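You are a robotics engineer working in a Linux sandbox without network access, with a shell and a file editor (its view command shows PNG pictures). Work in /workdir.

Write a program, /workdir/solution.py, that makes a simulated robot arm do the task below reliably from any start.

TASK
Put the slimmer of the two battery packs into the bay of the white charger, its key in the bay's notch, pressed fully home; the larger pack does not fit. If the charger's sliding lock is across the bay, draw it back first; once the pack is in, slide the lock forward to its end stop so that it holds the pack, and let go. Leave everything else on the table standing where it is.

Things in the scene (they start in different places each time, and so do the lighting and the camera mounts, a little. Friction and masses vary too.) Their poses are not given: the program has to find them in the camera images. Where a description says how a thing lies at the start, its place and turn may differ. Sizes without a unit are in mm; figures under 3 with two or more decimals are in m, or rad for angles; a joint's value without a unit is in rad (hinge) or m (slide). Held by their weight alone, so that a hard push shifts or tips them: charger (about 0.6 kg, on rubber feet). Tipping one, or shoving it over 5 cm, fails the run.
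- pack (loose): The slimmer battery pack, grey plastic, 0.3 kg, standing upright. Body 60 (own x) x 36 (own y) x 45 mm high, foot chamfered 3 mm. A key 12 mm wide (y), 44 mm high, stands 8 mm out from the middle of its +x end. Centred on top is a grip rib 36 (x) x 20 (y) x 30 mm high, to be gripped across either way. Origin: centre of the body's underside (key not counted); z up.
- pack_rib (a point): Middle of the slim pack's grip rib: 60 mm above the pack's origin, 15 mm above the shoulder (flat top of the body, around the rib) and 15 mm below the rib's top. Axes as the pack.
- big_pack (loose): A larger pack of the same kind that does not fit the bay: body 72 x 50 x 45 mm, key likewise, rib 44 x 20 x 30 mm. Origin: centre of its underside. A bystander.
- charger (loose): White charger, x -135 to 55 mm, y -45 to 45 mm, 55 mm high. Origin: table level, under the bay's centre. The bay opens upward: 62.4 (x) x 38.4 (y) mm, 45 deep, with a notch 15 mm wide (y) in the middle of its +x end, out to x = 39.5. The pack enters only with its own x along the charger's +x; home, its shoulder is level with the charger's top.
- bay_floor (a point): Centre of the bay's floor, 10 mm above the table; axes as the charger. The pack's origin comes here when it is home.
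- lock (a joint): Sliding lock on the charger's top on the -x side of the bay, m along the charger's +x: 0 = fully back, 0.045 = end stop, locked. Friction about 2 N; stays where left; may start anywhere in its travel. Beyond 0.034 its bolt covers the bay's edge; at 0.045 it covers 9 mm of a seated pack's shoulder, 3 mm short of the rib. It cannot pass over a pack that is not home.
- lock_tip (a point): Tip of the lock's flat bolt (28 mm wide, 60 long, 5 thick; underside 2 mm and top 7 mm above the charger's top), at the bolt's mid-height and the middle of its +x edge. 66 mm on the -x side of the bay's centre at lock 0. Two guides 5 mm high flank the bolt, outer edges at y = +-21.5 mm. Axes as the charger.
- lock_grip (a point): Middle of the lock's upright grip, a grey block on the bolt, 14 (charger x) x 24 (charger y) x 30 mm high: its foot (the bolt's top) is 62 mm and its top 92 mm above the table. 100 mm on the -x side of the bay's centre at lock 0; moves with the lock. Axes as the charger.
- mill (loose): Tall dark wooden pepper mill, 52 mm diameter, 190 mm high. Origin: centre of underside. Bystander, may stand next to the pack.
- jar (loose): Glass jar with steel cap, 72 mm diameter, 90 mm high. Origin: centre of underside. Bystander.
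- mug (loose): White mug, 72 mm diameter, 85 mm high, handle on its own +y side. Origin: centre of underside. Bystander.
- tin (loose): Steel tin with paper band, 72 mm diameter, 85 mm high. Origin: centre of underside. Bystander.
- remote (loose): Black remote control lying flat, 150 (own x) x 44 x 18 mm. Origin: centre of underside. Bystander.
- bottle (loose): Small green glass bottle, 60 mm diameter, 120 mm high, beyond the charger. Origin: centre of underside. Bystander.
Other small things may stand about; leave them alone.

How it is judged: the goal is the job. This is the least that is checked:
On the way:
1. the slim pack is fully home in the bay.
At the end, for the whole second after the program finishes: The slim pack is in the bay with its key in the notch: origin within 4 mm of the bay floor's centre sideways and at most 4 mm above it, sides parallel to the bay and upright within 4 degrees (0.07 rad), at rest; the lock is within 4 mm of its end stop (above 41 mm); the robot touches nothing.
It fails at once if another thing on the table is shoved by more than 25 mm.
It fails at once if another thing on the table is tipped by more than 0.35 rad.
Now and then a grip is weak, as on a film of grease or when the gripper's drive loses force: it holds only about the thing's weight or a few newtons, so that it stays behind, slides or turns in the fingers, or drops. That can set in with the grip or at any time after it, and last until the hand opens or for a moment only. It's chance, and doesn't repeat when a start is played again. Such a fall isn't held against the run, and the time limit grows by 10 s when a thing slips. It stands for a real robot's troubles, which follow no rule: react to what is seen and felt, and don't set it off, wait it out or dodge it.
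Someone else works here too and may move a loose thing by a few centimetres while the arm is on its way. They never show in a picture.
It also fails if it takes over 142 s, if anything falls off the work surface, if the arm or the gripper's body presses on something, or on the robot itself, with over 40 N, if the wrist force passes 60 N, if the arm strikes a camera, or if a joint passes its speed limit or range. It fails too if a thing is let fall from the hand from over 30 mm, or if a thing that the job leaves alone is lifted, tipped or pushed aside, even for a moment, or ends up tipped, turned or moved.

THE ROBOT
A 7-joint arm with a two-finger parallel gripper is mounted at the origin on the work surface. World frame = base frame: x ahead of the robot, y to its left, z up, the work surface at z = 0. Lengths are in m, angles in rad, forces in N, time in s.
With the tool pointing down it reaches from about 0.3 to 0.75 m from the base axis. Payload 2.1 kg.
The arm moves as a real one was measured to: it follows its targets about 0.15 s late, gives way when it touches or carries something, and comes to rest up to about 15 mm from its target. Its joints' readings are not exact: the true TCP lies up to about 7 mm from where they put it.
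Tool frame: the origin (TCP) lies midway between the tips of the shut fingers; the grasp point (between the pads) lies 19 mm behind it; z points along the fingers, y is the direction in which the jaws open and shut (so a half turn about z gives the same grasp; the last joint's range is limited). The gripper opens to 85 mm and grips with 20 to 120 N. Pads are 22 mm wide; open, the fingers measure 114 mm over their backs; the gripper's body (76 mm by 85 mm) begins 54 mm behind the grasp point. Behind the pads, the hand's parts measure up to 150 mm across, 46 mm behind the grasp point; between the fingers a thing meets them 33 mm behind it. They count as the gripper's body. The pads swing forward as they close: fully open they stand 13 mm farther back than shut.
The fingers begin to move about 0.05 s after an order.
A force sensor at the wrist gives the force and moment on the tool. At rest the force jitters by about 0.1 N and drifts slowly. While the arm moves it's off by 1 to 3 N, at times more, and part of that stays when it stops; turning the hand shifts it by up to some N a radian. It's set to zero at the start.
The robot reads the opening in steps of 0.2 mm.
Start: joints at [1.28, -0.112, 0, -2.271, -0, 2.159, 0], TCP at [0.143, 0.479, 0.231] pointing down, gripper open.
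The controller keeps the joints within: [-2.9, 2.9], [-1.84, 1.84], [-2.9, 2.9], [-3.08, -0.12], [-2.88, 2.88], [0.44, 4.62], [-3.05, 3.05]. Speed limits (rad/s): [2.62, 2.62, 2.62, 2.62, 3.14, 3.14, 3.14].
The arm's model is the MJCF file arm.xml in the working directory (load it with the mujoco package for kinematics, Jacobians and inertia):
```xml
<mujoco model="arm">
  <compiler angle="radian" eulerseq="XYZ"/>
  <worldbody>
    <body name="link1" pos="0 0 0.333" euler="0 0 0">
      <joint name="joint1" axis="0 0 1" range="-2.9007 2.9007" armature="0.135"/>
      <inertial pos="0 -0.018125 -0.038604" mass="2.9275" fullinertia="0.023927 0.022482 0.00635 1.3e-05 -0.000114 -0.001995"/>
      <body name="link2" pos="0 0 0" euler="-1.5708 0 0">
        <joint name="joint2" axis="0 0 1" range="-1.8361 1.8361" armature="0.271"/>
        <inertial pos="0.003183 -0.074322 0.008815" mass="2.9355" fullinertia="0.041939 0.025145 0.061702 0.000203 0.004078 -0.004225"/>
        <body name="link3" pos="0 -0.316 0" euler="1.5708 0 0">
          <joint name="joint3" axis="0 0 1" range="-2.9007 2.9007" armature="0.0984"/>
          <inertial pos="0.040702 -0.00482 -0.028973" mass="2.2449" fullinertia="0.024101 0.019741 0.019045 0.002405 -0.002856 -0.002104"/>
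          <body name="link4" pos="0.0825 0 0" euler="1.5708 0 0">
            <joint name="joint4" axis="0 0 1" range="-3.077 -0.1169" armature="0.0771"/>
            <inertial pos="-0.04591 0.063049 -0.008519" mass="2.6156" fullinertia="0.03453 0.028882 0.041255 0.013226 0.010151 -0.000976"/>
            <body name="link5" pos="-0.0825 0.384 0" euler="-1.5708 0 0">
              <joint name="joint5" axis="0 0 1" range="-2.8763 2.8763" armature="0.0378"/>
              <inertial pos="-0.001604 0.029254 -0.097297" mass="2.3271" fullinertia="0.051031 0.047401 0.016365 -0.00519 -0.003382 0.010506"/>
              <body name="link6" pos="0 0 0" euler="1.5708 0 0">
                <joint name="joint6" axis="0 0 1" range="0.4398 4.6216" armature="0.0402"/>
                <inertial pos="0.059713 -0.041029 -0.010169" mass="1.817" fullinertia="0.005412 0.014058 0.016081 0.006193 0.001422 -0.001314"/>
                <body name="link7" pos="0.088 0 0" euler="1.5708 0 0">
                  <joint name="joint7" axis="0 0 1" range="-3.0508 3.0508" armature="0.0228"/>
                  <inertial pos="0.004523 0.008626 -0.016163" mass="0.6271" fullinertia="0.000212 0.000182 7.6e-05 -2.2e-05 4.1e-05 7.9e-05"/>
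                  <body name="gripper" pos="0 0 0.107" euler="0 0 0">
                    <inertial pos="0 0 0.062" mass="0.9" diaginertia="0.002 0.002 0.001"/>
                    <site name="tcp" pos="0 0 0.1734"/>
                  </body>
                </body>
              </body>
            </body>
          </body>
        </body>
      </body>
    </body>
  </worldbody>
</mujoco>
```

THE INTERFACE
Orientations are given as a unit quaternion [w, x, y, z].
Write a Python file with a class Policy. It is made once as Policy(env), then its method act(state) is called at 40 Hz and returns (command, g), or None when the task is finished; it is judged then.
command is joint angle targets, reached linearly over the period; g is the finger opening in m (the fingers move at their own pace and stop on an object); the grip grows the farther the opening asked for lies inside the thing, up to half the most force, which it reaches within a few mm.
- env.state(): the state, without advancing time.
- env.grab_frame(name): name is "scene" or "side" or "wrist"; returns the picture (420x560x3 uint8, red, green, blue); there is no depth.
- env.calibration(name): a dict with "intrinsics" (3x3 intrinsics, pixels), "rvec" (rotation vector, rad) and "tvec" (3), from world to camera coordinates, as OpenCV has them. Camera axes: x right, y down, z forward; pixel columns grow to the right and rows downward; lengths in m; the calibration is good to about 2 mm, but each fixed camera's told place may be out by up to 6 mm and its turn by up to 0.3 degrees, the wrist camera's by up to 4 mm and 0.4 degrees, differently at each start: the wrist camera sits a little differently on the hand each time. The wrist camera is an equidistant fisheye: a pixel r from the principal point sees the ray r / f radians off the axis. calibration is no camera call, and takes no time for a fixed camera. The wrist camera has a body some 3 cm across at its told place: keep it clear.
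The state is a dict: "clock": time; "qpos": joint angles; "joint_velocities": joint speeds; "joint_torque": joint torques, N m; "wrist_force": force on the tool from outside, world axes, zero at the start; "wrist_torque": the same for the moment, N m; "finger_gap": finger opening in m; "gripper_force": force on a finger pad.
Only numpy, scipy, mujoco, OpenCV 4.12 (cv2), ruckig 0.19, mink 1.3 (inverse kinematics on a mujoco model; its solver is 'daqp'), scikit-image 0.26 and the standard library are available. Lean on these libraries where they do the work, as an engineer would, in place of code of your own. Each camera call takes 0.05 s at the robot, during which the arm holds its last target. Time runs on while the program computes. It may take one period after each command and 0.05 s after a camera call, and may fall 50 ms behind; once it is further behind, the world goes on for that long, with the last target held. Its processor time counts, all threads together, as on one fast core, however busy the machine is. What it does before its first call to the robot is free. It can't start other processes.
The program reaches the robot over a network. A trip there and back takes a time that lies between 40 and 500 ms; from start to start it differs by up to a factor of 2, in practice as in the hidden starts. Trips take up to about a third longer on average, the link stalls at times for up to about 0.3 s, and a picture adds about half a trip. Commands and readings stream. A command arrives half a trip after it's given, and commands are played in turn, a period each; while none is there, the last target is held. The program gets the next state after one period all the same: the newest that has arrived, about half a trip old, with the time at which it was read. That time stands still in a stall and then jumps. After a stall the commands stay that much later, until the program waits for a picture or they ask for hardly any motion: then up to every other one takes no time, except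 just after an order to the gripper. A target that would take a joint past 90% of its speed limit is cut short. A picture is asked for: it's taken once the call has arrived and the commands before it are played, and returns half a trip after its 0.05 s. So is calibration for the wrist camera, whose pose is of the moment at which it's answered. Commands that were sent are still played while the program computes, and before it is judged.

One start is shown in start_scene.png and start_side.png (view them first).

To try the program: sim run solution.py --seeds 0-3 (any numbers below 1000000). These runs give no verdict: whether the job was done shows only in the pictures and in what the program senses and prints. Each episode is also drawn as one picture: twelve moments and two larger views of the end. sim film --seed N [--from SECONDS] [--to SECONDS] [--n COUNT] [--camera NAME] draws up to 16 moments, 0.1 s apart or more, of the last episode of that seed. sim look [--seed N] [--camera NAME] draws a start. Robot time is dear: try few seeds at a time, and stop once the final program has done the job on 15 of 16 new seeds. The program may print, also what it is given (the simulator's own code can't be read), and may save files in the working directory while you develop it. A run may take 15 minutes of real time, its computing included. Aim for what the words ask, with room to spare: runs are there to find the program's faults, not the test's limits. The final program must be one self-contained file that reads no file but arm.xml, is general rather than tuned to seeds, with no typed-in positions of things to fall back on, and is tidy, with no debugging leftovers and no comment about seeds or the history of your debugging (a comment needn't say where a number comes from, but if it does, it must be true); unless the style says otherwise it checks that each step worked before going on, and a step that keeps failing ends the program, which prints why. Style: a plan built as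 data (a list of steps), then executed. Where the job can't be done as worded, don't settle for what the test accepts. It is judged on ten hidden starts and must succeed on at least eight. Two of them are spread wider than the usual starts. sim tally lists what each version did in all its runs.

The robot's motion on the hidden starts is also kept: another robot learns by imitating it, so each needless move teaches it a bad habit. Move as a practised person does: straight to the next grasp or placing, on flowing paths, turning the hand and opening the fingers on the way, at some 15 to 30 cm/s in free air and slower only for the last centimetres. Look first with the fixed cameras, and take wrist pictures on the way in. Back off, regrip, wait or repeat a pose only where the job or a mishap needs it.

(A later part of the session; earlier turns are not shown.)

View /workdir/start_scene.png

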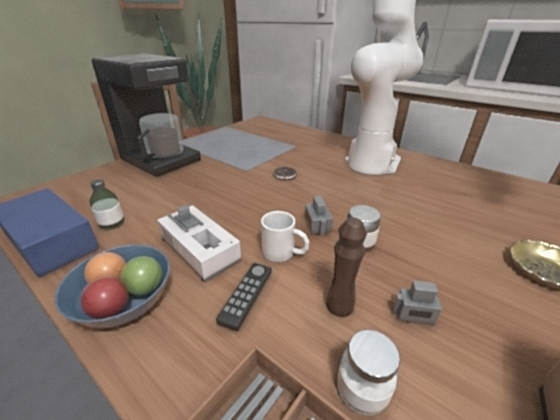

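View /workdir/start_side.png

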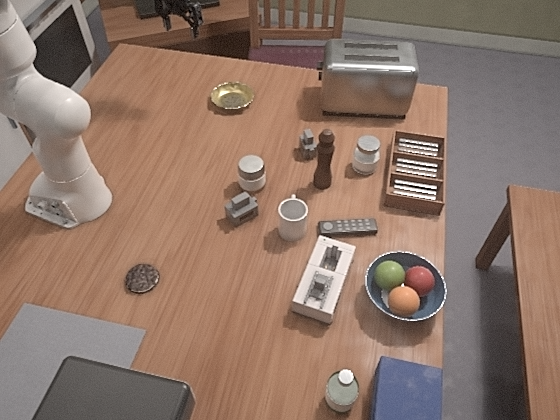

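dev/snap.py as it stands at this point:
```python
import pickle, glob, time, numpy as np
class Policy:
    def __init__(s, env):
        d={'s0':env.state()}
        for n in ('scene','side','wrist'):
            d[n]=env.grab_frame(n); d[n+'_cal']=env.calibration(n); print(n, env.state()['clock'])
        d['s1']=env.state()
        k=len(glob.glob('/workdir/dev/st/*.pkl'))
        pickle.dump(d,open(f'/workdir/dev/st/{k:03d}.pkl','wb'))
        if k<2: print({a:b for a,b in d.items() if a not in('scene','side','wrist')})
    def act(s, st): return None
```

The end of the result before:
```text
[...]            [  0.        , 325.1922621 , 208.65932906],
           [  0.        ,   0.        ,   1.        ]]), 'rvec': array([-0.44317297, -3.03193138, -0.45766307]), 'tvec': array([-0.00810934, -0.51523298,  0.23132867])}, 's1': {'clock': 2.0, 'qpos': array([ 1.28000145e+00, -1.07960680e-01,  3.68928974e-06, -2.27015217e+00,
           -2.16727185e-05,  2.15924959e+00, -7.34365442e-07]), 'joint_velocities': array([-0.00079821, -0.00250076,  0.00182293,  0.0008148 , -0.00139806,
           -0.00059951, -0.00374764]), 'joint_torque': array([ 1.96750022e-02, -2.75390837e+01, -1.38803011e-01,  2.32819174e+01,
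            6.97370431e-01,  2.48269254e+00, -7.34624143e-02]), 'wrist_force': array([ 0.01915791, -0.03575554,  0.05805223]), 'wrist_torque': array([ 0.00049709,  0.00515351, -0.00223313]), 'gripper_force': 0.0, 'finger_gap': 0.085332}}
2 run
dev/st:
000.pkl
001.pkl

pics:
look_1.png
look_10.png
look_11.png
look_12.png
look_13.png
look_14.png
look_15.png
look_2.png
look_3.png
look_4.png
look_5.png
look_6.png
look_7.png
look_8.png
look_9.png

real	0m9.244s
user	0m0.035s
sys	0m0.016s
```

```bash
cd /workdir; sed -i "s/; print(n, env.state()\['clock'\])//; /if k<2/d; s/for n in ('scene','side','wrist')/for n in ('scene','side')/" dev/snap.py; sim run dev/snap.py --seeds 2-31 | grep ran | tr '\n' ' '; ls dev/st | wc -l
python -c "
import pickle,cv2,numpy as np
for k in (0,1,5):
  d=pickle.load(open(f'dev/st/{k:03d}.pkl','rb'))
  for n in ('scene','side','wrist'):
    if n+'_cal' not in d: continue
    c=d[n+'_cal'];R=cv2.Rodrigues(c['rvec'])[0];print(k,n,(-R.T@c['tvec']).round(4),R[2].round(3),c['intrinsics'][0,0])
import mujoco
d=pickle.load(open('dev/st/000.pkl','rb'))
m=mujoco.MjModel.from_xml_path('arm.xml');D=mujoco.MjData(m);D.qpos[:]=d['s1']['qpos'];mujoco.mj_forward(m,D)
Rt=D.site_xmat[0].reshape(3,3);pt=D.site_xpos[0];print(Rt.round(3),pt)
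c=d['wrist_cal'];R=cv2.Rodrigues(c['rvec'])[0];print((Rt.T@R.T).round(4),Rt.T@(-R.T@c['tvec']-pt))
cv2.imwrite('dev/a.png',cv2.resize(d['side'][100:340,200:440,::-1],None,fx=4,fy=4,interpolation=cv2.INTER_CUBIC))
cv2.imwrite('dev/b.png',cv2.resize(d['scene'][170:350,140:460,::-1],None,fx=4,fy=4,interpolation=cv2.INTER_CUBIC))
"
```

View /workdir/dev/a.png

View /workdir/dev/b.png

```text
seed 2: ran (2.78 s) seed 3: ran (2.53 s) seed 4: ran (2.65 s) seed 5: ran (2.54 s) seed 6: ran (2.9 s) seed 7: ran (2.77 s) seed 8: ran (2.88 s) seed 9: ran (2.3 s) seed 10: ran (2.28 s) seed 11: ran (2.41 s) seed 12: ran (2.34 s) seed 13: ran (2.65 s) seed 14: ran (2.68 s) seed 15: ran (2.8 s) seed 16: ran (2.63 s) seed 17: ran (2.67 s) seed 18: ran (2.59 s) seed 19: ran (2.86 s) seed 20: ran (2.85 s) seed 21: ran (2.33 s) seed 22: ran (2.82 s) seed 23: ran (2.2 s) seed 24: ran (2.93 s) seed 25: ran (2.63 s) seed 26: ran (2.32 s) seed 27: ran (2.78 s) seed 28: ran (2.27 s) seed 29: ran (2.82 s) seed 30: ran (2.68 s) seed 31: ran (2.82 s) 32
0 scene [0.9479 0.3435 0.4387] [-0.639 -0.513 -0.573] 293.48289524638636
0 side [ 0.7133 -0.7018  0.9624] [-0.151  0.612 -0.776] 479.3130345423047
0 wrist [0.1135 0.4086 0.3731] [ 0.085  0.283 -0.955] 325.19226210127806
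1 scene [0.9447 0.3672 0.4755] [-0.604 -0.532 -0.594] 293.48289524638636
1 side [ 0.7141 -0.7164  0.9469] [-0.152  0.621 -0.769] 479.3130345423047
1 wrist [0.1135 0.4086 0.3731] [ 0.085  0.283 -0.955] 325.19226210127806
5 scene [0.9635 0.3747 0.4604] [-0.604 -0.554 -0.572] 293.48289524638636
5 side [ 0.7104 -0.6987  0.9846] [-0.134  0.593 -0.794] 479.3130345423047
[[ 0.287  0.958 -0.001]
 [ 0.958 -0.287 -0.003]
 [-0.003  0.    -1.   ]] [0.14333307 0.47893518 0.22979291]
[[-5.000e-04  9.546e-01  2.980e-01]
 [-1.000e+00 -5.000e-04  1.000e-04]
 [ 3.000e-04 -2.980e-01  9.546e-01]] [-0.07636769 -0.00840825 -0.14310069]
```

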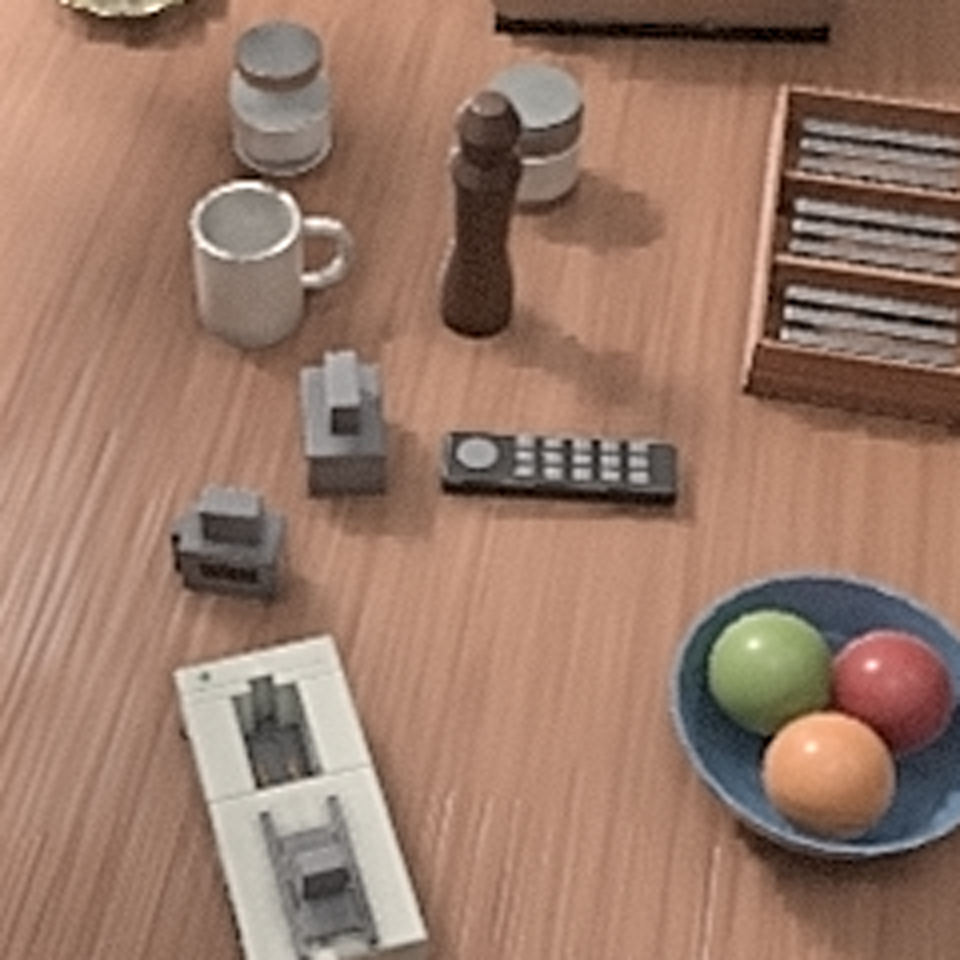

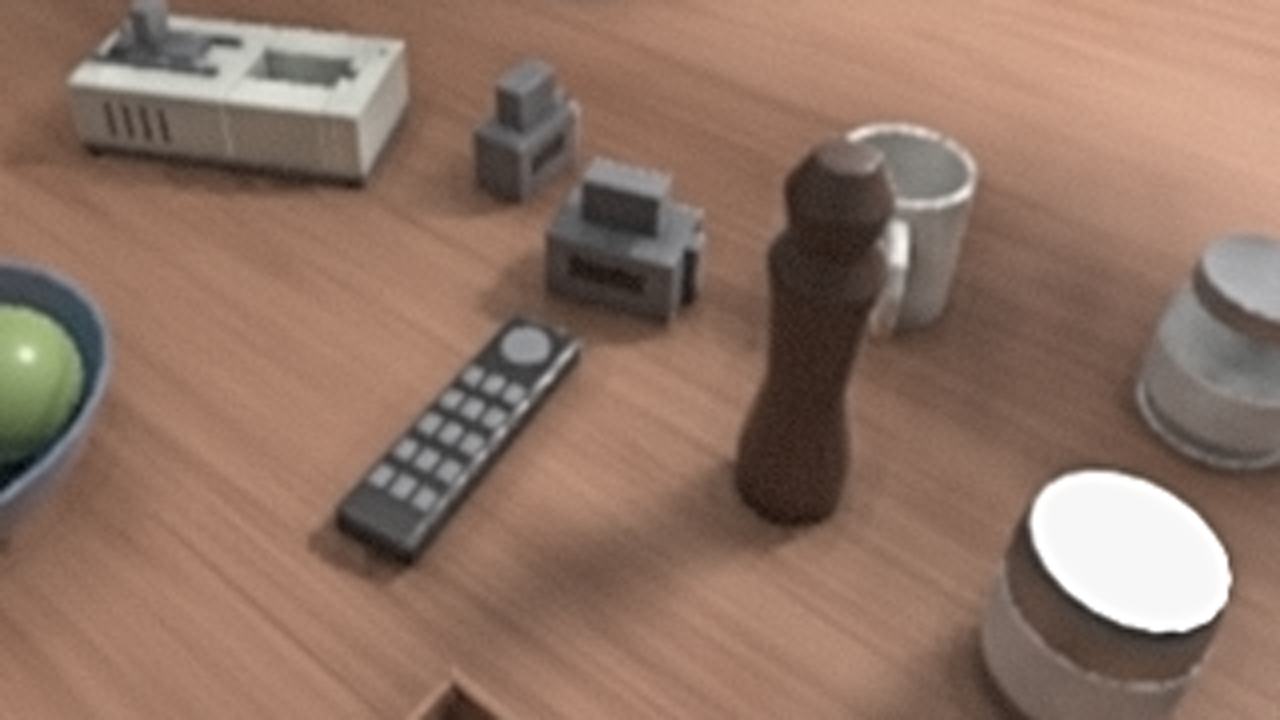

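```bash
cd /workdir; cat > dev/f.py <<'E'
import pickle,cv2,numpy as np,sys
ims=[]
for k in map(int,sys.argv[1:]):
  d=pickle.load(open(f'dev/st/{k:03d}.pkl','rb'));row=[]
  for n in ('scene','side'):
    im=cv2.GaussianBlur(d[n].astype(np.float32),(0,0),.7)
    w=(im[...,0]-im[...,2])/(im[...,0]+im[...,2]+10)
    row+= [d[n][...,::-1][60:],cv2.applyColorMap(np.clip((w+.05)*700,0,255).astype(np.uint8),cv2.COLORMAP_JET)[60:]]
  ims.append(np.hstack(row))
cv2.imwrite('dev/a.png',np.vstack(ims))
E
python dev/f.py 4 6 12 20; python - <<'E'
import pickle,cv2,numpy as np
r=[pickle.load(open(f'dev/st/{k:03d}.pkl','rb'))['side'][60:,100:500,::-1] for k in range(8,28)]
cv2.imwrite('dev/b.png',np.vstack([np.hstack(r[i:i+5]) for i in range(0,20,5)]))
E
```

View /workdir/dev/a.png

View /workdir/dev/b.png

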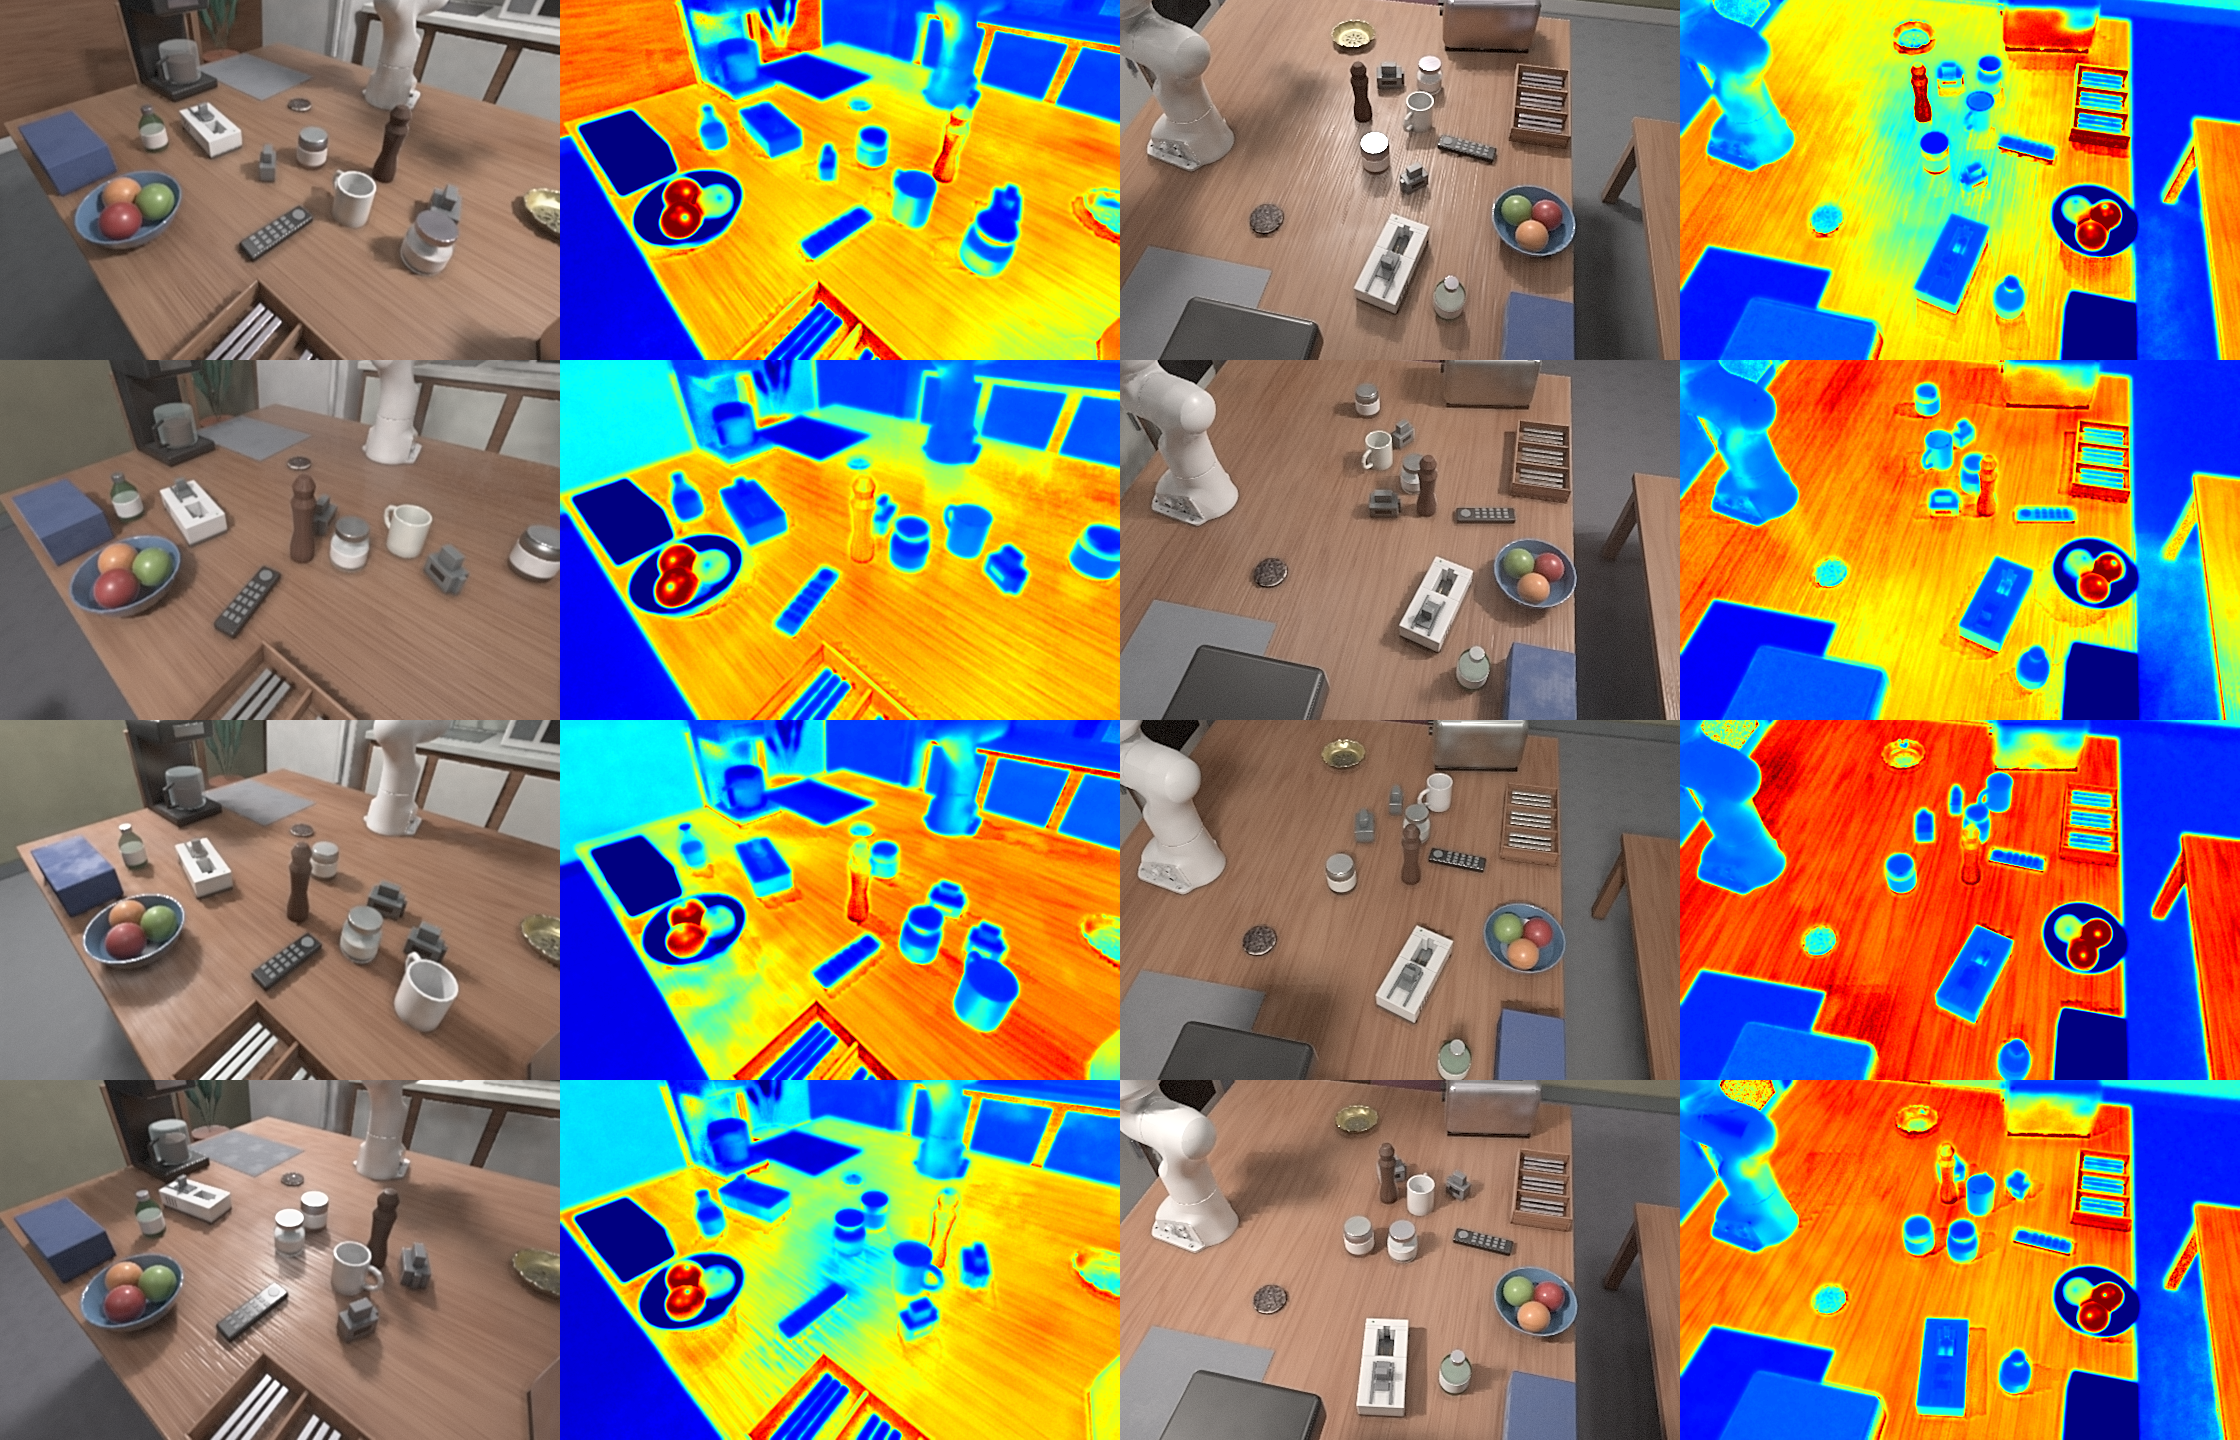

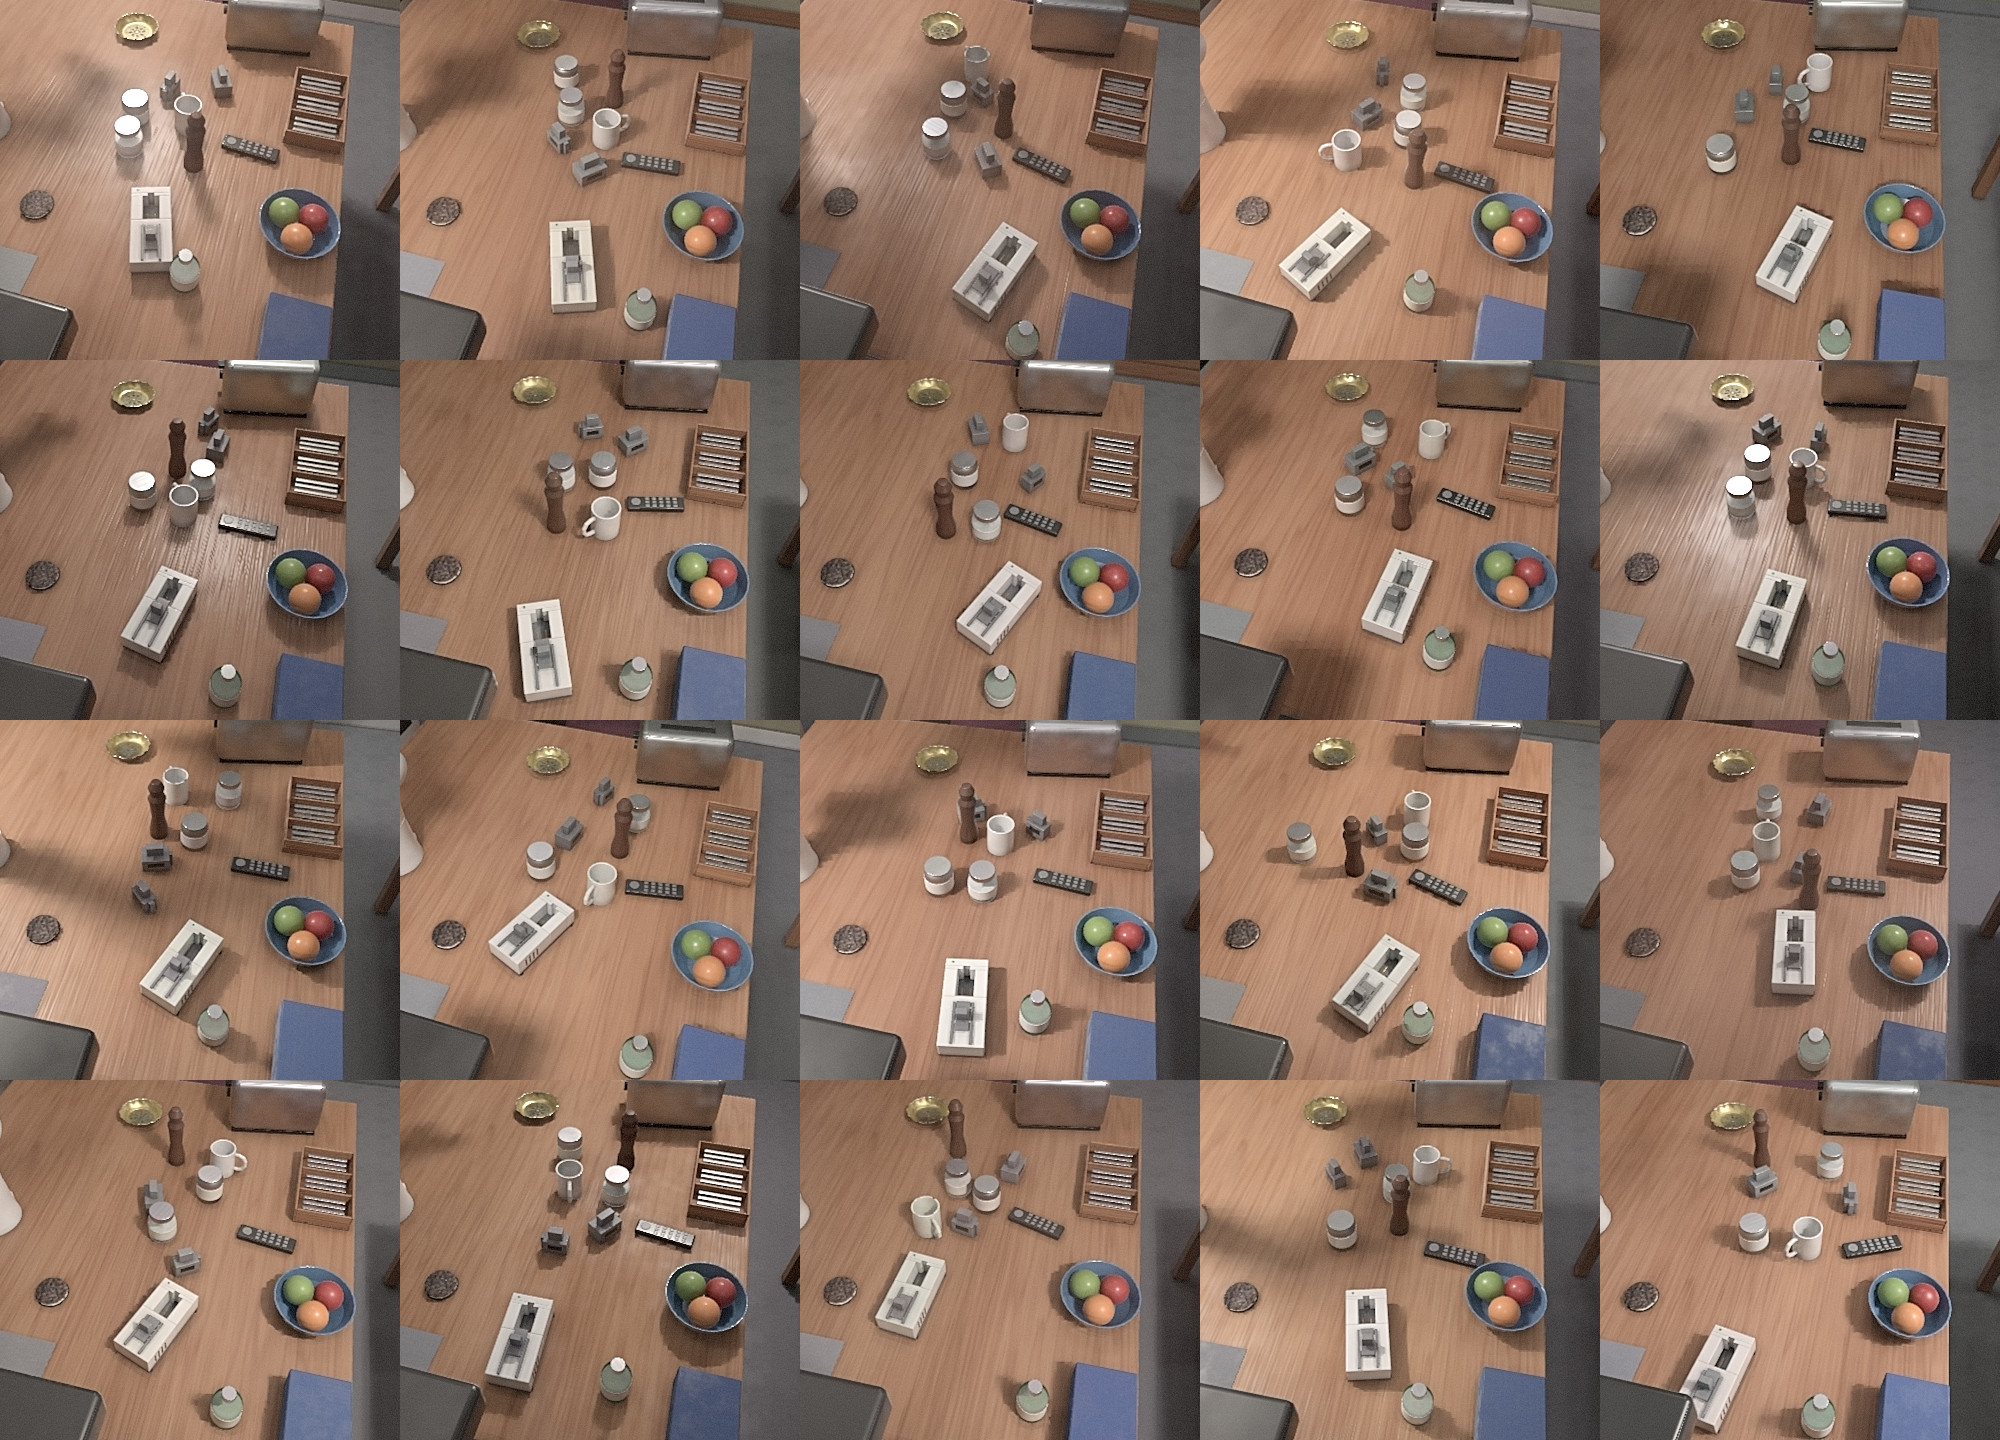

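```bash
cd /workdir; cat > dev/vis.py <<'E'
import math
from dataclasses import dataclass, field

import cv2
import mujoco
import numpy as np
from scipy import ndimage
from scipy.spatial.transform import Rotation

cv2.setNumThreads(1)
MM = 1e-3


# ---------------------------------------------------------------- geometry

def rot_z(angle):
    c, s = math.cos(angle), math.sin(angle)
    return np.array([[c, -s, 0], [s, c, 0], [0, 0, 1.0]])


def wrap(angle):
    return (angle + math.pi) % (2 * math.pi) - math.pi


@dataclass
class Pose:
    R: np.ndarray
    p: np.ndarray

    @staticmethod
    def upright(x, y, yaw, z=0.0):
        return Pose(rot_z(yaw), np.array([x, y, z], float))

    def __matmul__(self, other):
        return Pose(self.R @ other.R, self.R @ other.p + self.p)

    def __call__(self, points):
        return np.asarray(points, float) @ self.R.T + self.p

    def inv(self):
        return Pose(self.R.T, -self.R.T @ self.p)

    def nudged(self, step):
        """Shifted by step[:3] and turned about its own origin by step[3:], in the parent's axes."""
        return Pose(Rotation.from_rotvec(step[3:]).as_matrix() @ self.R, self.p + step[:3])

    @property
    def yaw(self):
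        return math.atan2(self.R[1, 0], self.R[0, 0])

    @property
    def tilt(self):
        return math.acos(min(1.0, abs(self.R[2, 2])))


def box(x0, x1, y0, y1, z0, z1):
    return np.array([[x0, y0, z0], [x1, y1, z1]]) * MM


def outline(corners, z):
    """The edges of a level polygon given in mm."""
    ring = [np.array([x, y, z]) * MM for x, y in corners]
    return list(zip(ring, ring[1:] + ring[:1]))


def uprights(corners, z0, z1):
    return [(np.array([x, y, z0]) * MM, np.array([x, y, z1]) * MM) for x, y in corners]


def box_edges(b):
    (x0, y0, z0), (x1, y1, z1) = b / MM
    corners = [(x0, y0), (x1, y0), (x1, y1), (x0, y1)]
    return outline(corners, z0) + outline(corners, z1) + uprights(corners, z0, z1)


def blocked(points, eye, boxes):
    """Which points are hidden from the eye by the boxes (all in one frame)."""
    ray = eye - points
    ray = np.where(np.abs(ray) < 1e-9, 1e-9, ray)[:, None]
    near = (boxes[:, 0] + 0.1 * MM - points[:, None]) / ray
    far = (boxes[:, 1] - 0.1 * MM - points[:, None]) / ray
    enter, leave = np.minimum(near, far).max(2), np.maximum(near, far).min(2)
    return ((enter < leave) & (leave > 0)).any(1)


class Shape:
    """A thing as points along its edges, and the boxes that can hide them."""

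    def __init__(self, edges, solids, spacing):
        points, tangents = [], []
        for a, b in edges:
            length = np.linalg.norm(b - a)
            n = max(1, round(length / spacing))
            points.append(a + np.outer((np.arange(n) + 0.5) / n, b - a))
            tangents.append(np.tile((b - a) / length, (n, 1)))
        self.points, self.tangents = np.vstack(points), np.vstack(tangents)
        self.solids = np.array(solids)


def pack_shape(length, width, rib, spacing):
    x, y = length / 2, width / 2
    body, key = box(-x, x, -y, y, 2, 45), box(x, x + 8, -6, 6, 1, 45)
    grip = box(-rib / 2, rib / 2, -10, 10, 45, 75)
    corners = [(-x, -y), (x, -y), (x, -6), (x + 8, -6), (x + 8, 6), (x, 6), (x, y), (-x, y)]
    edges = outline(corners, 45) + outline(corners, 2) + uprights(corners, 2, 45) + box_edges(grip)
    return Shape(edges, [body, key, grip], spacing)


BAY_RIM = [(-31.2, -19.2), (31.2, -19.2), (31.2, -7.5), (39.5, -7.5),
           (39.5, 7.5), (31.2, 7.5), (31.2, 19.2), (-31.2, 19.2)]
CHARGER_SOLIDS = [box(-135, -31.2, -45, 45, 0, 55), box(39.5, 55, -45, 45, 0, 55),
                  box(-135, 55, -45, -19.2, 0, 55), box(-135, 55, 19.2, 45, 0, 55),
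                  box(31.2, 55, -45, -7.5, 0, 55), box(31.2, 55, 7.5, 45, 0, 55)]


def lock_solids(lock):
    x = lock / MM
    return [box(x - 126, x - 66, -14, 14, 57, 62), box(x - 107, x - 93, -12, 12, 62, 92)]


def charger_shape(lock, spacing):
    """The charger's body; the lock only hides parts of it."""
    corners = [(-135, -45), (55, -45), (55, 45), (-135, 45)]
    edges = outline(corners, 55) + uprights(corners, 4, 55) + outline(BAY_RIM, 55)
    return Shape(edges, CHARGER_SOLIDS + lock_solids(lock), spacing)


def lock_shape(lock, spacing):
    bolt, grip = lock_solids(lock)
    x = lock / MM
    ends = [(np.array([at, -14, 62]) * MM, np.array([at, 14, 62]) * MM) for at in (x - 126, x - 66)]
    return Shape(box_edges(grip) + ends, [bolt, grip], spacing)


# ---------------------------------------------------------------- pictures

class View:
    """A picture, the camera that took it, and the maps drawn from it."""
    BINS = 12

    def __init__(self, image, intrinsics, pose, fisheye=False):
        self.image, self.pose, self.fisheye = image, pose, fisheye
        self.focal, self.centre = intrinsics[0, 0], intrinsics[:2, 2]
        rgb = cv2.GaussianBlur(image.astype(np.float32), (0, 0), 0.7)
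        red, blue = rgb[..., 0], rgb[..., 2]
        self.light = (red + rgb[..., 1] + blue) / 3
        self.warmth = (red - blue) / (red + blue + 10)
        self.channels = [np.log(self.light + 25), 2 * self.warmth]
        self.edges = self._edge_maps()
        # Wood is red by ratio even in shade, and red by difference even under glare.
        wood = np.maximum((self.warmth - 0.10) / 0.07, (red - blue - 28) / 16)
        self.plain = 1 - np.clip(wood, 0, 1)

    def _edge_maps(self):
        """Edge strength in 0..1 for each direction of the edge's normal."""
        gx, gy = ([cv2.Sobel(c, cv2.CV_32F, *order, scale=1 / 8) for c in self.channels]
                  for order in ((1, 0), (0, 1)))
        xx, yy, xy = (a[0] * b[0] + a[1] * b[1] for a, b in ((gx, gx), (gy, gy), (gx, gy)))
        power = xx + yy + 1e-9
        strength = np.sqrt(power)
        strength /= strength + 0.04
        cos, sin = (xx - yy) / power, 2 * xy / power
        maps = np.empty((self.BINS,) + power.shape, np.float32)
        for k in range(self.BINS):
            angle = 2 * math.pi * k / self.BINS
            along = np.maximum(cos * math.cos(angle) + sin * math.sin(angle), 0)
            maps[k] = strength * along * along
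        return maps

    def project(self, points):
        local = (points - self.pose.p) @ self.pose.R
        if not self.fisheye:
            return self.centre + self.focal * local[..., :2] / local[..., 2:]
        off_axis = np.hypot(local[..., :1], local[..., 1:2]) + 1e-12
        return self.centre + self.focal * local[..., :2] * np.arctan2(off_axis, local[..., 2:]) / off_axis

    def sample(self, layer, points, outside=0.0):
        """A map's values at a two-dimensional array of world points."""
        pixels = self.project(points).astype(np.float32)
        return cv2.remap(layer, pixels, None, cv2.INTER_LINEAR, borderValue=outside)

    def trace(self, shape, pose, covers=()):
        """The shape's visible edge points: in the world, in the picture, and their normals there."""
        seen = ~blocked(shape.points, pose.inv()(self.pose.p), shape.solids)
        points, tangents = pose(shape.points[seen]), shape.tangents[seen] @ pose.R.T
        for frame, solids in covers:
            into = frame.inv()
            seen = ~blocked(into(points), into(self.pose.p), solids)
            points, tangents = points[seen], tangents[seen]
        pixels = self.project(points)
        along = self.project(points + MM * tangents) - pixels
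        size = np.linalg.norm(along, axis=1) + 1e-9
        return points, pixels, np.c_[-along[:, 1], along[:, 0]] / size[:, None], size

    def match(self, shape, pose, shifts, covers=()):
        """How well the shape's edges meet the picture's, for each level shift of the pose."""
        points, pixels, normals, size = self.trace(shape, pose, covers)
        if len(points) < 4:
            return np.zeros(len(shifts))
        slopes = [(self.project(points + MM * axis) - pixels) / MM for axis in np.eye(3)[:2]]
        bins = np.rint(np.arctan2(normals[:, 1], normals[:, 0]) / math.pi * self.BINS).astype(int) % self.BINS
        height, width = self.light.shape
        basis = np.c_[shifts, np.ones(len(shifts))].astype(np.float32)
        u, v = (basis @ np.float32([slopes[0][:, i], slopes[1][:, i], pixels[:, i]]) for i in (0, 1))
        v = np.clip(v, 0, height - 1) + np.float32(bins * height)
        found = cv2.remap(self.edges.reshape(-1, width), u, v, cv2.INTER_LINEAR)
        return found @ size / size.sum()


def shift_grid(reach, step):
    n = round(reach / step)
    return np.mgrid[-n:n + 1, -n:n + 1].reshape(2, -1).T * step


def search(views, shape, xy, yaws, reach, step, slack=0.0, z=0.0, covers=()):
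    """The best upright pose near xy, its score, and the pose as each view has it.

    The views may disagree by slack, as their calibrations do.
    """
    shifts = shift_grid(reach, step)
    side = math.isqrt(len(shifts))
    scores = np.array([[view.match(shape, Pose.upright(*xy, yaw, z), shifts, covers) for yaw in yaws]
                       for view in views])
    n = 2 * round(slack / step) + 1
    eased = ndimage.maximum_filter(scores.reshape(len(views), -1, side, side), size=(1, 1, n, n))
    total = eased.mean(0).reshape(len(yaws), -1)
    k, best = np.unravel_index(total.argmax(), total.shape)
    near = np.abs(shifts - shifts[best]).max(1) <= (n // 2 + 0.5) * step
    places = [xy + shifts[np.where(near, s[k], -1).argmax()] for s in scores]
    return (Pose.upright(*np.mean(places, 0), yaws[k], z), total[k, best],
            [Pose.upright(*place, yaws[k], z) for place in places])


# ---------------------------------------------------------------- the table, from the fixed cameras

CELL = 5 * MM
GRID = np.mgrid[0.15:0.85:CELL, -0.55:0.55:CELL].transpose(1, 2, 0)
SLIM, BIG = (60, 36, 36), (72, 50, 44)


def level(z):
    return np.dstack([GRID, np.full(GRID.shape[:2], z)])


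def peaks(score, count, apart):
    score, found = score.copy(), []
    for _ in range(count):
        at = np.unravel_index(score.argmax(), score.shape)
        found.append((GRID[at], score[at]))
        score[np.linalg.norm(GRID - GRID[at], axis=2) < apart] = -np.inf
    return found


def table_light(view):
    return float(np.median(view.sample(view.light, level(0.0), np.nan)[30:110, 50:170]))


def find_charger(views):
    """The charger's pose and its lock's travel."""
    white = np.mean([v.sample(v.plain * np.clip(v.light / table_light(v) - 0.6, 0, 0.7), level(0.055))
                     for v in views], 0)
    cells = np.mgrid[-25:26, -25:26].transpose(1, 2, 0) * CELL
    yaws = np.radians(np.arange(0, 180, 10))
    responses = []
    for yaw in yaws:
        x, y = np.abs(cells @ rot_z(yaw)[:2, :2]).transpose(2, 0, 1)
        top, around = (x < 0.095) & (y < 0.045), (x < 0.115) & (y < 0.065)
        face, around = top & ((x > 0.08) | (y > 0.022)), around & ~top
        responses.append(cv2.filter2D(white, -1, np.float32(face / face.sum() - around / around.sum())))
    responses = np.array(responses)
    shape, fits = charger_shape(0.02, 6 * MM), []
    for middle, _ in peaks(responses.max(0), 2, 0.06):
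        i, j = np.rint((middle - GRID[0, 0]) / CELL).astype(int)
        for yaw in yaws[responses[:, i, j].argmax()] + np.array([0, math.pi]):
            fits.append(search(views, shape, middle + 0.04 * rot_z(yaw)[:2, 0],
                               yaw + np.radians(np.arange(-10, 11, 2)), 0.02, 2 * MM, slack=6 * MM))
    pose, score, each = max(fits, key=lambda fit: fit[1])
    each = [search([v], shape, p.p[:2], p.yaw + np.radians(np.arange(-2, 2.1, 0.5)), 3 * MM, 0.5 * MM)[0]
            for v, p in zip(views, each)]
    return pose, find_lock(views, each), score, each, sorted(f[1] for f in fits)


def find_lock(views, chargers):
    travel = np.arange(-2, 47.1, 0.5) * MM
    shape = lock_shape(0.0225, 2 * MM)
    score = sum(view.match(shape, pose, np.outer(travel - 0.0225, pose.R[:2, 0]))
                for view, pose in zip(views, chargers))
    return float(travel[score.argmax()])


def column(view, layer, heights, radius):
    """A map's mean over an upright column standing on each cell."""
    mean = np.mean([view.sample(layer, level(z)) for z in heights], 0)
    return cv2.GaussianBlur(mean, (0, 0), radius / CELL / 2)


def find_mill(views):
    score = 0
    for view in views:
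        dark = np.clip((0.85 - view.light / table_light(view)) / 0.3, 0, 1) * (1 - view.plain)
        heights = np.linspace(0.01, 0.17, 9)
        score = score + column(view, dark, heights, 0.015) - 0.7 * column(view, dark, heights, 0.07)
    return peaks(score, 2, 0.05)


def find_packs(views, charger):
    """Places that may hold the slim pack, the likeliest first."""
    score = []
    for view in views:
        grey = view.plain * np.clip((1.35 - view.light / table_light(view)) / 0.4, 0, 1)
        heights = np.linspace(0.012, 0.062, 5)
        score.append(column(view, grey, heights, 0.015) - 0.6 * column(view, grey, heights, 0.09))
    score = np.mean(score, 0) + 0.5 * np.min(score, 0)
    local = charger.inv()(level(0.0))
    score[(np.abs(local[..., 0] + 0.04) < 0.105) & (np.abs(local[..., 1]) < 0.055)] = -1
    reach = np.linalg.norm(GRID, axis=2)
    score[(reach < 0.28) | (reach > 0.8)] = -1
    shapes = [pack_shape(*size, 5 * MM) for size in (SLIM, BIG)]
    out = []
    for xy, s in peaks(score, 7, 0.045):
        fits = []
        for shape in shapes:
            rough = search(views, shape, xy, np.radians(np.arange(0, 180, 12)), 0.02, 2 * MM, slack=4 * MM)[0]
            yaws = rough.yaw + np.radians([t + half for half in (0, 180) for t in (-8, -4, 0, 4, 8)])
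            fits.append(search(views, shape, rough.p[:2], yaws, 9 * MM, MM, slack=5 * MM))
        out.append((s, fits))
    return out


def fixed_view(image, calibration):
    to_camera = Pose(cv2.Rodrigues(np.asarray(calibration["rvec"], float))[0], np.asarray(calibration["tvec"], float))
    return View(image, np.asarray(calibration["intrinsics"]), to_camera.inv())
E
cat > dev/t1.py <<'E'
import sys,pickle,time; sys.path.insert(0,'dev')
from vis import *
tiles=[]
def draw(im,v,shape,pose,col,S=2):
    for u in v.trace(shape,pose)[1]: cv2.circle(im,tuple(np.rint((u+.5)*S-.5).astype(int)),0,col,-1)
for k in range(32):
    d=pickle.load(open(f'dev/st/{k:03d}.pkl','rb'))
    t=time.process_time()
    V=[fixed_view(d[n],d[n+'_cal']) for n in('scene','side')];t1=time.process_time()
    ch,lock,sc,each,alls=find_charger(V);t2=time.process_time()
    mill=find_mill(V);t3=time.process_time()
    P=find_packs(V,ch);t4=time.process_time()
    P.sort(key=lambda p:-max(p[1][0][1],p[1][1][1]))
    print(k,np.diff([t,t1,t2,t3,t4]).round(2),ch.p[:2].round(3),round(np.degrees(ch.yaw)),'lock',round(lock*1e3,1),np.round(alls[-2:],2),((each[0].p-each[1].p)*1e3)[:2].round(0),'mill',[round(float(m[1]),2) for m in mill],' | '.join(f'{s:.2f} {f[0][1]:.2f} {f[1][1]:.2f}' for s,f in P[:4]))
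    row=[]
    for i,v in enumerate(V):
        im=cv2.resize(v.image[...,::-1],None,fx=2,fy=2,interpolation=cv2.INTER_CUBIC)
        draw(im,v,charger_shape(lock,.002),each[i],(0,0,255));draw(im,v,lock_shape(lock,.001),each[i],(255,0,0))
        for s,f in P[:2]:
            j=int(f[1][1]>f[0][1]);draw(im,v,pack_shape(*(SLIM,BIG)[j],.001),f[j][2][i],((0,255,0),(0,255,255))[j])
        a=v.project(np.array([[*mill[0][0],0],[*mill[0][0],.19]]))*2
        cv2.line(im,tuple(a[0].astype(int)),tuple(a[1].astype(int)),(255,255,0))
        row.append(im[250:750,300:1050] if i==0 else im[180:800,380:830])
    cv2.putText(row[1],str(k),(5,30),0,1,(255,255,255),2)
    tiles.append(row)
for j in range(4):
    cv2.imwrite(f'dev/o{j}.png',np.vstack([np.hstack([t[1] for t in tiles[j*8+i:j*8+i+4]]) for i in (0,4)]))
E
OMP_NUM_THREADS=1 python dev/t1.py
```

```text
0 [0.08 0.19 0.05 0.81] [ 0.557 -0.181] 118 lock 3.5 [0.6  0.68] [3. 4.] mill [1.32, 0.62] 1.04 0.37 0.51 | 0.70 0.31 0.43 | 1.12 0.40 0.29 | 0.85 0.29 0.27
1 [0.08 0.14 0.04 0.66] [ 0.482 -0.221] 64 lock 16.5 [0.58 0.65] [-5. -5.] mill [1.27, 0.58] 1.07 0.34 0.43 | 0.90 0.37 0.29 | 0.91 0.31 0.27 | 0.93 0.28 0.23
2 [0.05 0.18 0.05 0.84] [ 0.577 -0.261] 96 lock 30.5 [0.56 0.62] [-1.  4.] mill [1.18, 0.74] 1.00 0.39 0.29 | 0.98 0.29 0.37 | 0.67 0.27 0.37 | 0.73 0.26 0.23
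3 [0.04 0.13 0.04 0.72] [ 0.478 -0.084] 68 lock 33.5 [0.56 0.61] [-6. -4.] mill [1.37, 0.8] 1.07 0.39 0.48 | 1.05 0.43 0.29 | 0.91 0.26 0.20 | 0.83 0.25 0.23
4 [0.06 0.14 0.04 0.82] [ 0.575 -0.213] 80 lock 31.5 [0.56 0.63] [ 2. -9.] mill [1.3, 0.73] 1.03 0.44 0.32 | 0.98 0.33 0.36 | 0.76 0.27 0.24 | 1.05 0.25 0.22
5 [0.06 0.18 0.06 0.81] [ 0.519 -0.083] 68 lock 38.0 [0.59 0.64] [-4.  7.] mill [1.33, 0.79] 1.02 0.40 0.51 | 1.06 0.32 0.25 | 0.90 0.26 0.25 | 0.97 0.23 0.22
6 [0.03 0.16 0.05 0.77] [ 0.656 -0.163] 76 lock 8.0 [0.58 0.64] [-4. -1.] mill [1.13, 0.76] 1.08 0.38 0.27 | 1.11 0.31 0.37 | 0.70 0.23 0.21 | 1.03 0.22 0.21
7 [0.04 0.19 0.06 0.79] [ 0.448 -0.15 ] 84 lock 16.0 [0.57 0.64] [ 0. -6.] mill [1.33, 0.64] 1.18 0.38 0.47 | 0.73 0.37 0.47 | 0.99 0.43 0.34 | 1.04 0.26 0.23
8 [0.05 0.17 0.05 0.81] [ 0.519 -0.148] 108 lock 18.5 [0.6  0.68] [2. 3.] mill [1.34, 0.6] 1.00 0.37 0.47 | 0.97 0.35 0.27 | 0.75 0.25 0.22 | 0.82 0.24 0.24
9 [0.05 0.2  0.06 0.85] [ 0.577 -0.223] 108 lock 31.5 [0.59 0.66] [5. 5.] mill [1.16, 0.76] 0.98 0.33 0.48 | 0.97 0.34 0.26 | 0.87 0.28 0.24 | 0.84 0.25 0.20
10 [0.04 0.22 0.06 0.87] [ 0.664 -0.218] 72 lock 16.0 [0.6  0.67] [ 5. -2.] mill [1.34, 0.58] 0.96 0.38 0.48 | 0.93 0.39 0.28 | 0.87 0.23 0.19 | 0.99 0.22 0.22
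11 [0.05 0.13 0.04 0.65] [ 0.484 -0.225] 64 lock 10.0 [0.52 0.59] [-1. -3.] mill [1.28, 0.73] 1.12 0.30 0.41 | 0.84 0.29 0.41 | 1.04 0.37 0.29 | 1.06 0.27 0.23
12 [0.05 0.17 0.05 0.84] [ 0.635 -0.176] 74 lock 26.0 [0.59 0.63] [5. 2.] mill [1.12, 0.64] 1.08 0.35 0.41 | 1.08 0.40 0.31 | 0.70 0.27 0.23 | 0.69 0.24 0.22
13 [0.04 0.12 0.04 0.59] [ 0.555 -0.192] 78 lock 42.0 [0.6  0.63] [-1.  2.] mill [1.35, 0.73] 1.10 0.40 0.53 | 0.82 0.39 0.48 | 1.02 0.43 0.33 | 0.99 0.26 0.25
14 [0.04 0.15 0.05 0.74] [ 0.523 -0.296] 112 lock 32.0 [0.58 0.65] [ 5. 12.] mill [1.11, 0.75] 0.86 0.32 0.42 | 1.03 0.32 0.42 | 1.05 0.37 0.25 | 0.79 0.25 0.24
15 [0.04 0.18 0.06 0.78] [ 0.659 -0.16 ] 66 lock 17.5 [0.63 0.68] [2. 4.] mill [1.3, 0.58] 0.98 0.31 0.39 | 1.09 0.31 0.39 | 1.17 0.38 0.27 | 0.80 0.27 0.24
16 [0.05 0.18 0.05 0.82] [ 0.621 -0.157] 84 lock 26.5 [0.59 0.63] [ 6. 16.] mill [1.26, 0.64] 1.09 0.32 0.40 | 0.89 0.31 0.38 | 0.93 0.33 0.24 | 0.91 0.28 0.26
17 [0.05 0.18 0.06 0.86] [ 0.589 -0.221] 84 lock 22.5 [0.59 0.65] [8. 5.] mill [1.28, 0.75] 1.06 0.35 0.44 | 1.08 0.39 0.29 | 0.93 0.27 0.25 | 0.77 0.25 0.22
18 [0.05 0.16 0.05 0.68] [ 0.613 -0.184] 68 lock 32.5 [0.6  0.65] [5. 2.] mill [1.24, 0.57] 1.10 0.33 0.41 | 1.07 0.39 0.30 | 0.73 0.31 0.38 | 0.74 0.27 0.25
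19 [0.05 0.19 0.06 0.83] [ 0.462 -0.102] 66 lock 19.5 [0.59 0.63] [-6.  1.] mill [1.28, 0.54] 0.87 0.33 0.42 | 1.13 0.33 0.42 | 1.10 0.41 0.29 | 0.78 0.25 0.24
20 [0.04 0.12 0.04 0.74] [ 0.55  -0.274] 100 lock 20.0 [0.61 0.69] [-6.  1.] mill [1.15, 0.83] 1.16 0.42 0.28 | 1.11 0.31 0.37 | 0.86 0.26 0.24 | 1.03 0.26 0.25
21 [0.05 0.17 0.05 0.8 ] [ 0.603 -0.214] 68 lock 0.0 [0.56 0.64] [ 1. -1.] mill [1.26, 0.69] 0.88 0.31 0.42 | 1.13 0.33 0.42 | 1.12 0.37 0.28 | 1.09 0.26 0.23
22 [0.05 0.17 0.05 0.86] [ 0.595 -0.104] 100 lock 26.0 [0.54 0.61] [1. 5.] mill [1.0, 0.54] 1.11 0.31 0.39 | 0.74 0.30 0.39 | 0.93 0.32 0.24 | 0.84 0.24 0.21
23 [0.05 0.18 0.06 0.74] [ 0.531 -0.188] 70 lock 19.5 [0.58 0.64] [3. 8.] mill [1.18, 0.65] 1.03 0.38 0.29 | 1.03 0.32 0.36 | 0.90 0.27 0.22 | 0.72 0.24 0.26
24 [0.03 0.13 0.04 0.68] [ 0.485 -0.252] 92 lock 36.0 [0.58 0.64] [-1. 11.] mill [1.19, 0.7] 1.03 0.34 0.43 | 1.09 0.38 0.30 | 0.81 0.31 0.26 | 0.79 0.26 0.24
25 [0.04 0.12 0.04 0.78] [ 0.433 -0.132] 84 lock 0.5 [0.53 0.6 ] [-1. -6.] mill [1.19, 0.67] 1.10 0.32 0.41 | 0.98 0.31 0.38 | 1.07 0.35 0.26 | 0.73 0.25 0.24
26 [0.06 0.18 0.05 0.64] [ 0.559 -0.194] 104 lock 22.5 [0.62 0.69] [ 5. 13.] mill [1.26, 0.56] 1.11 0.33 0.42 | 1.06 0.42 0.28 | 0.77 0.33 0.41 | 1.00 0.26 0.23
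27 [0.04 0.19 0.06 0.61] [ 0.492 -0.302] 82 lock 25.5 [0.5  0.54] [ 8. 13.] mill [1.14, 0.91] 1.03 0.40 0.28 | 1.03 0.31 0.37 | 0.89 0.27 0.22 | 0.87 0.27 0.24
28 [0.04 0.13 0.04 0.55] [ 0.694 -0.042] 64 lock 5.0 [0.59 0.67] [ 2. 10.] mill [1.14, 0.73] 1.08 0.39 0.28 | 1.06 0.29 0.38 | 0.87 0.28 0.37 | 1.05 0.31 0.24
29 [0.04 0.13 0.04 0.54] [ 0.528 -0.188] 78 lock 34.0 [0.58 0.63] [ 8. -2.] mill [1.23, 0.65] 0.95 0.33 0.45 | 0.99 0.40 0.28 | 0.74 0.24 0.24 | 0.73 0.24 0.22
30 [0.04 0.14 0.04 0.55] [ 0.515 -0.206] 96 lock 40.0 [0.58 0.63] [0. 5.] mill [1.09, 0.63] 1.08 0.38 0.45 | 1.12 0.40 0.27 | 1.05 0.25 0.24 | 0.81 0.23 0.24
31 [0.03 0.12 0.04 0.54] [ 0.617 -0.15 ] 90 lock 16.5 [0.63 0.69] [ 5. -3.] mill [1.14, 0.68] 1.03 0.47 0.34 | 0.84 0.33 0.45 | 0.96 0.26 0.22 | 0.86 0.26 0.24
```

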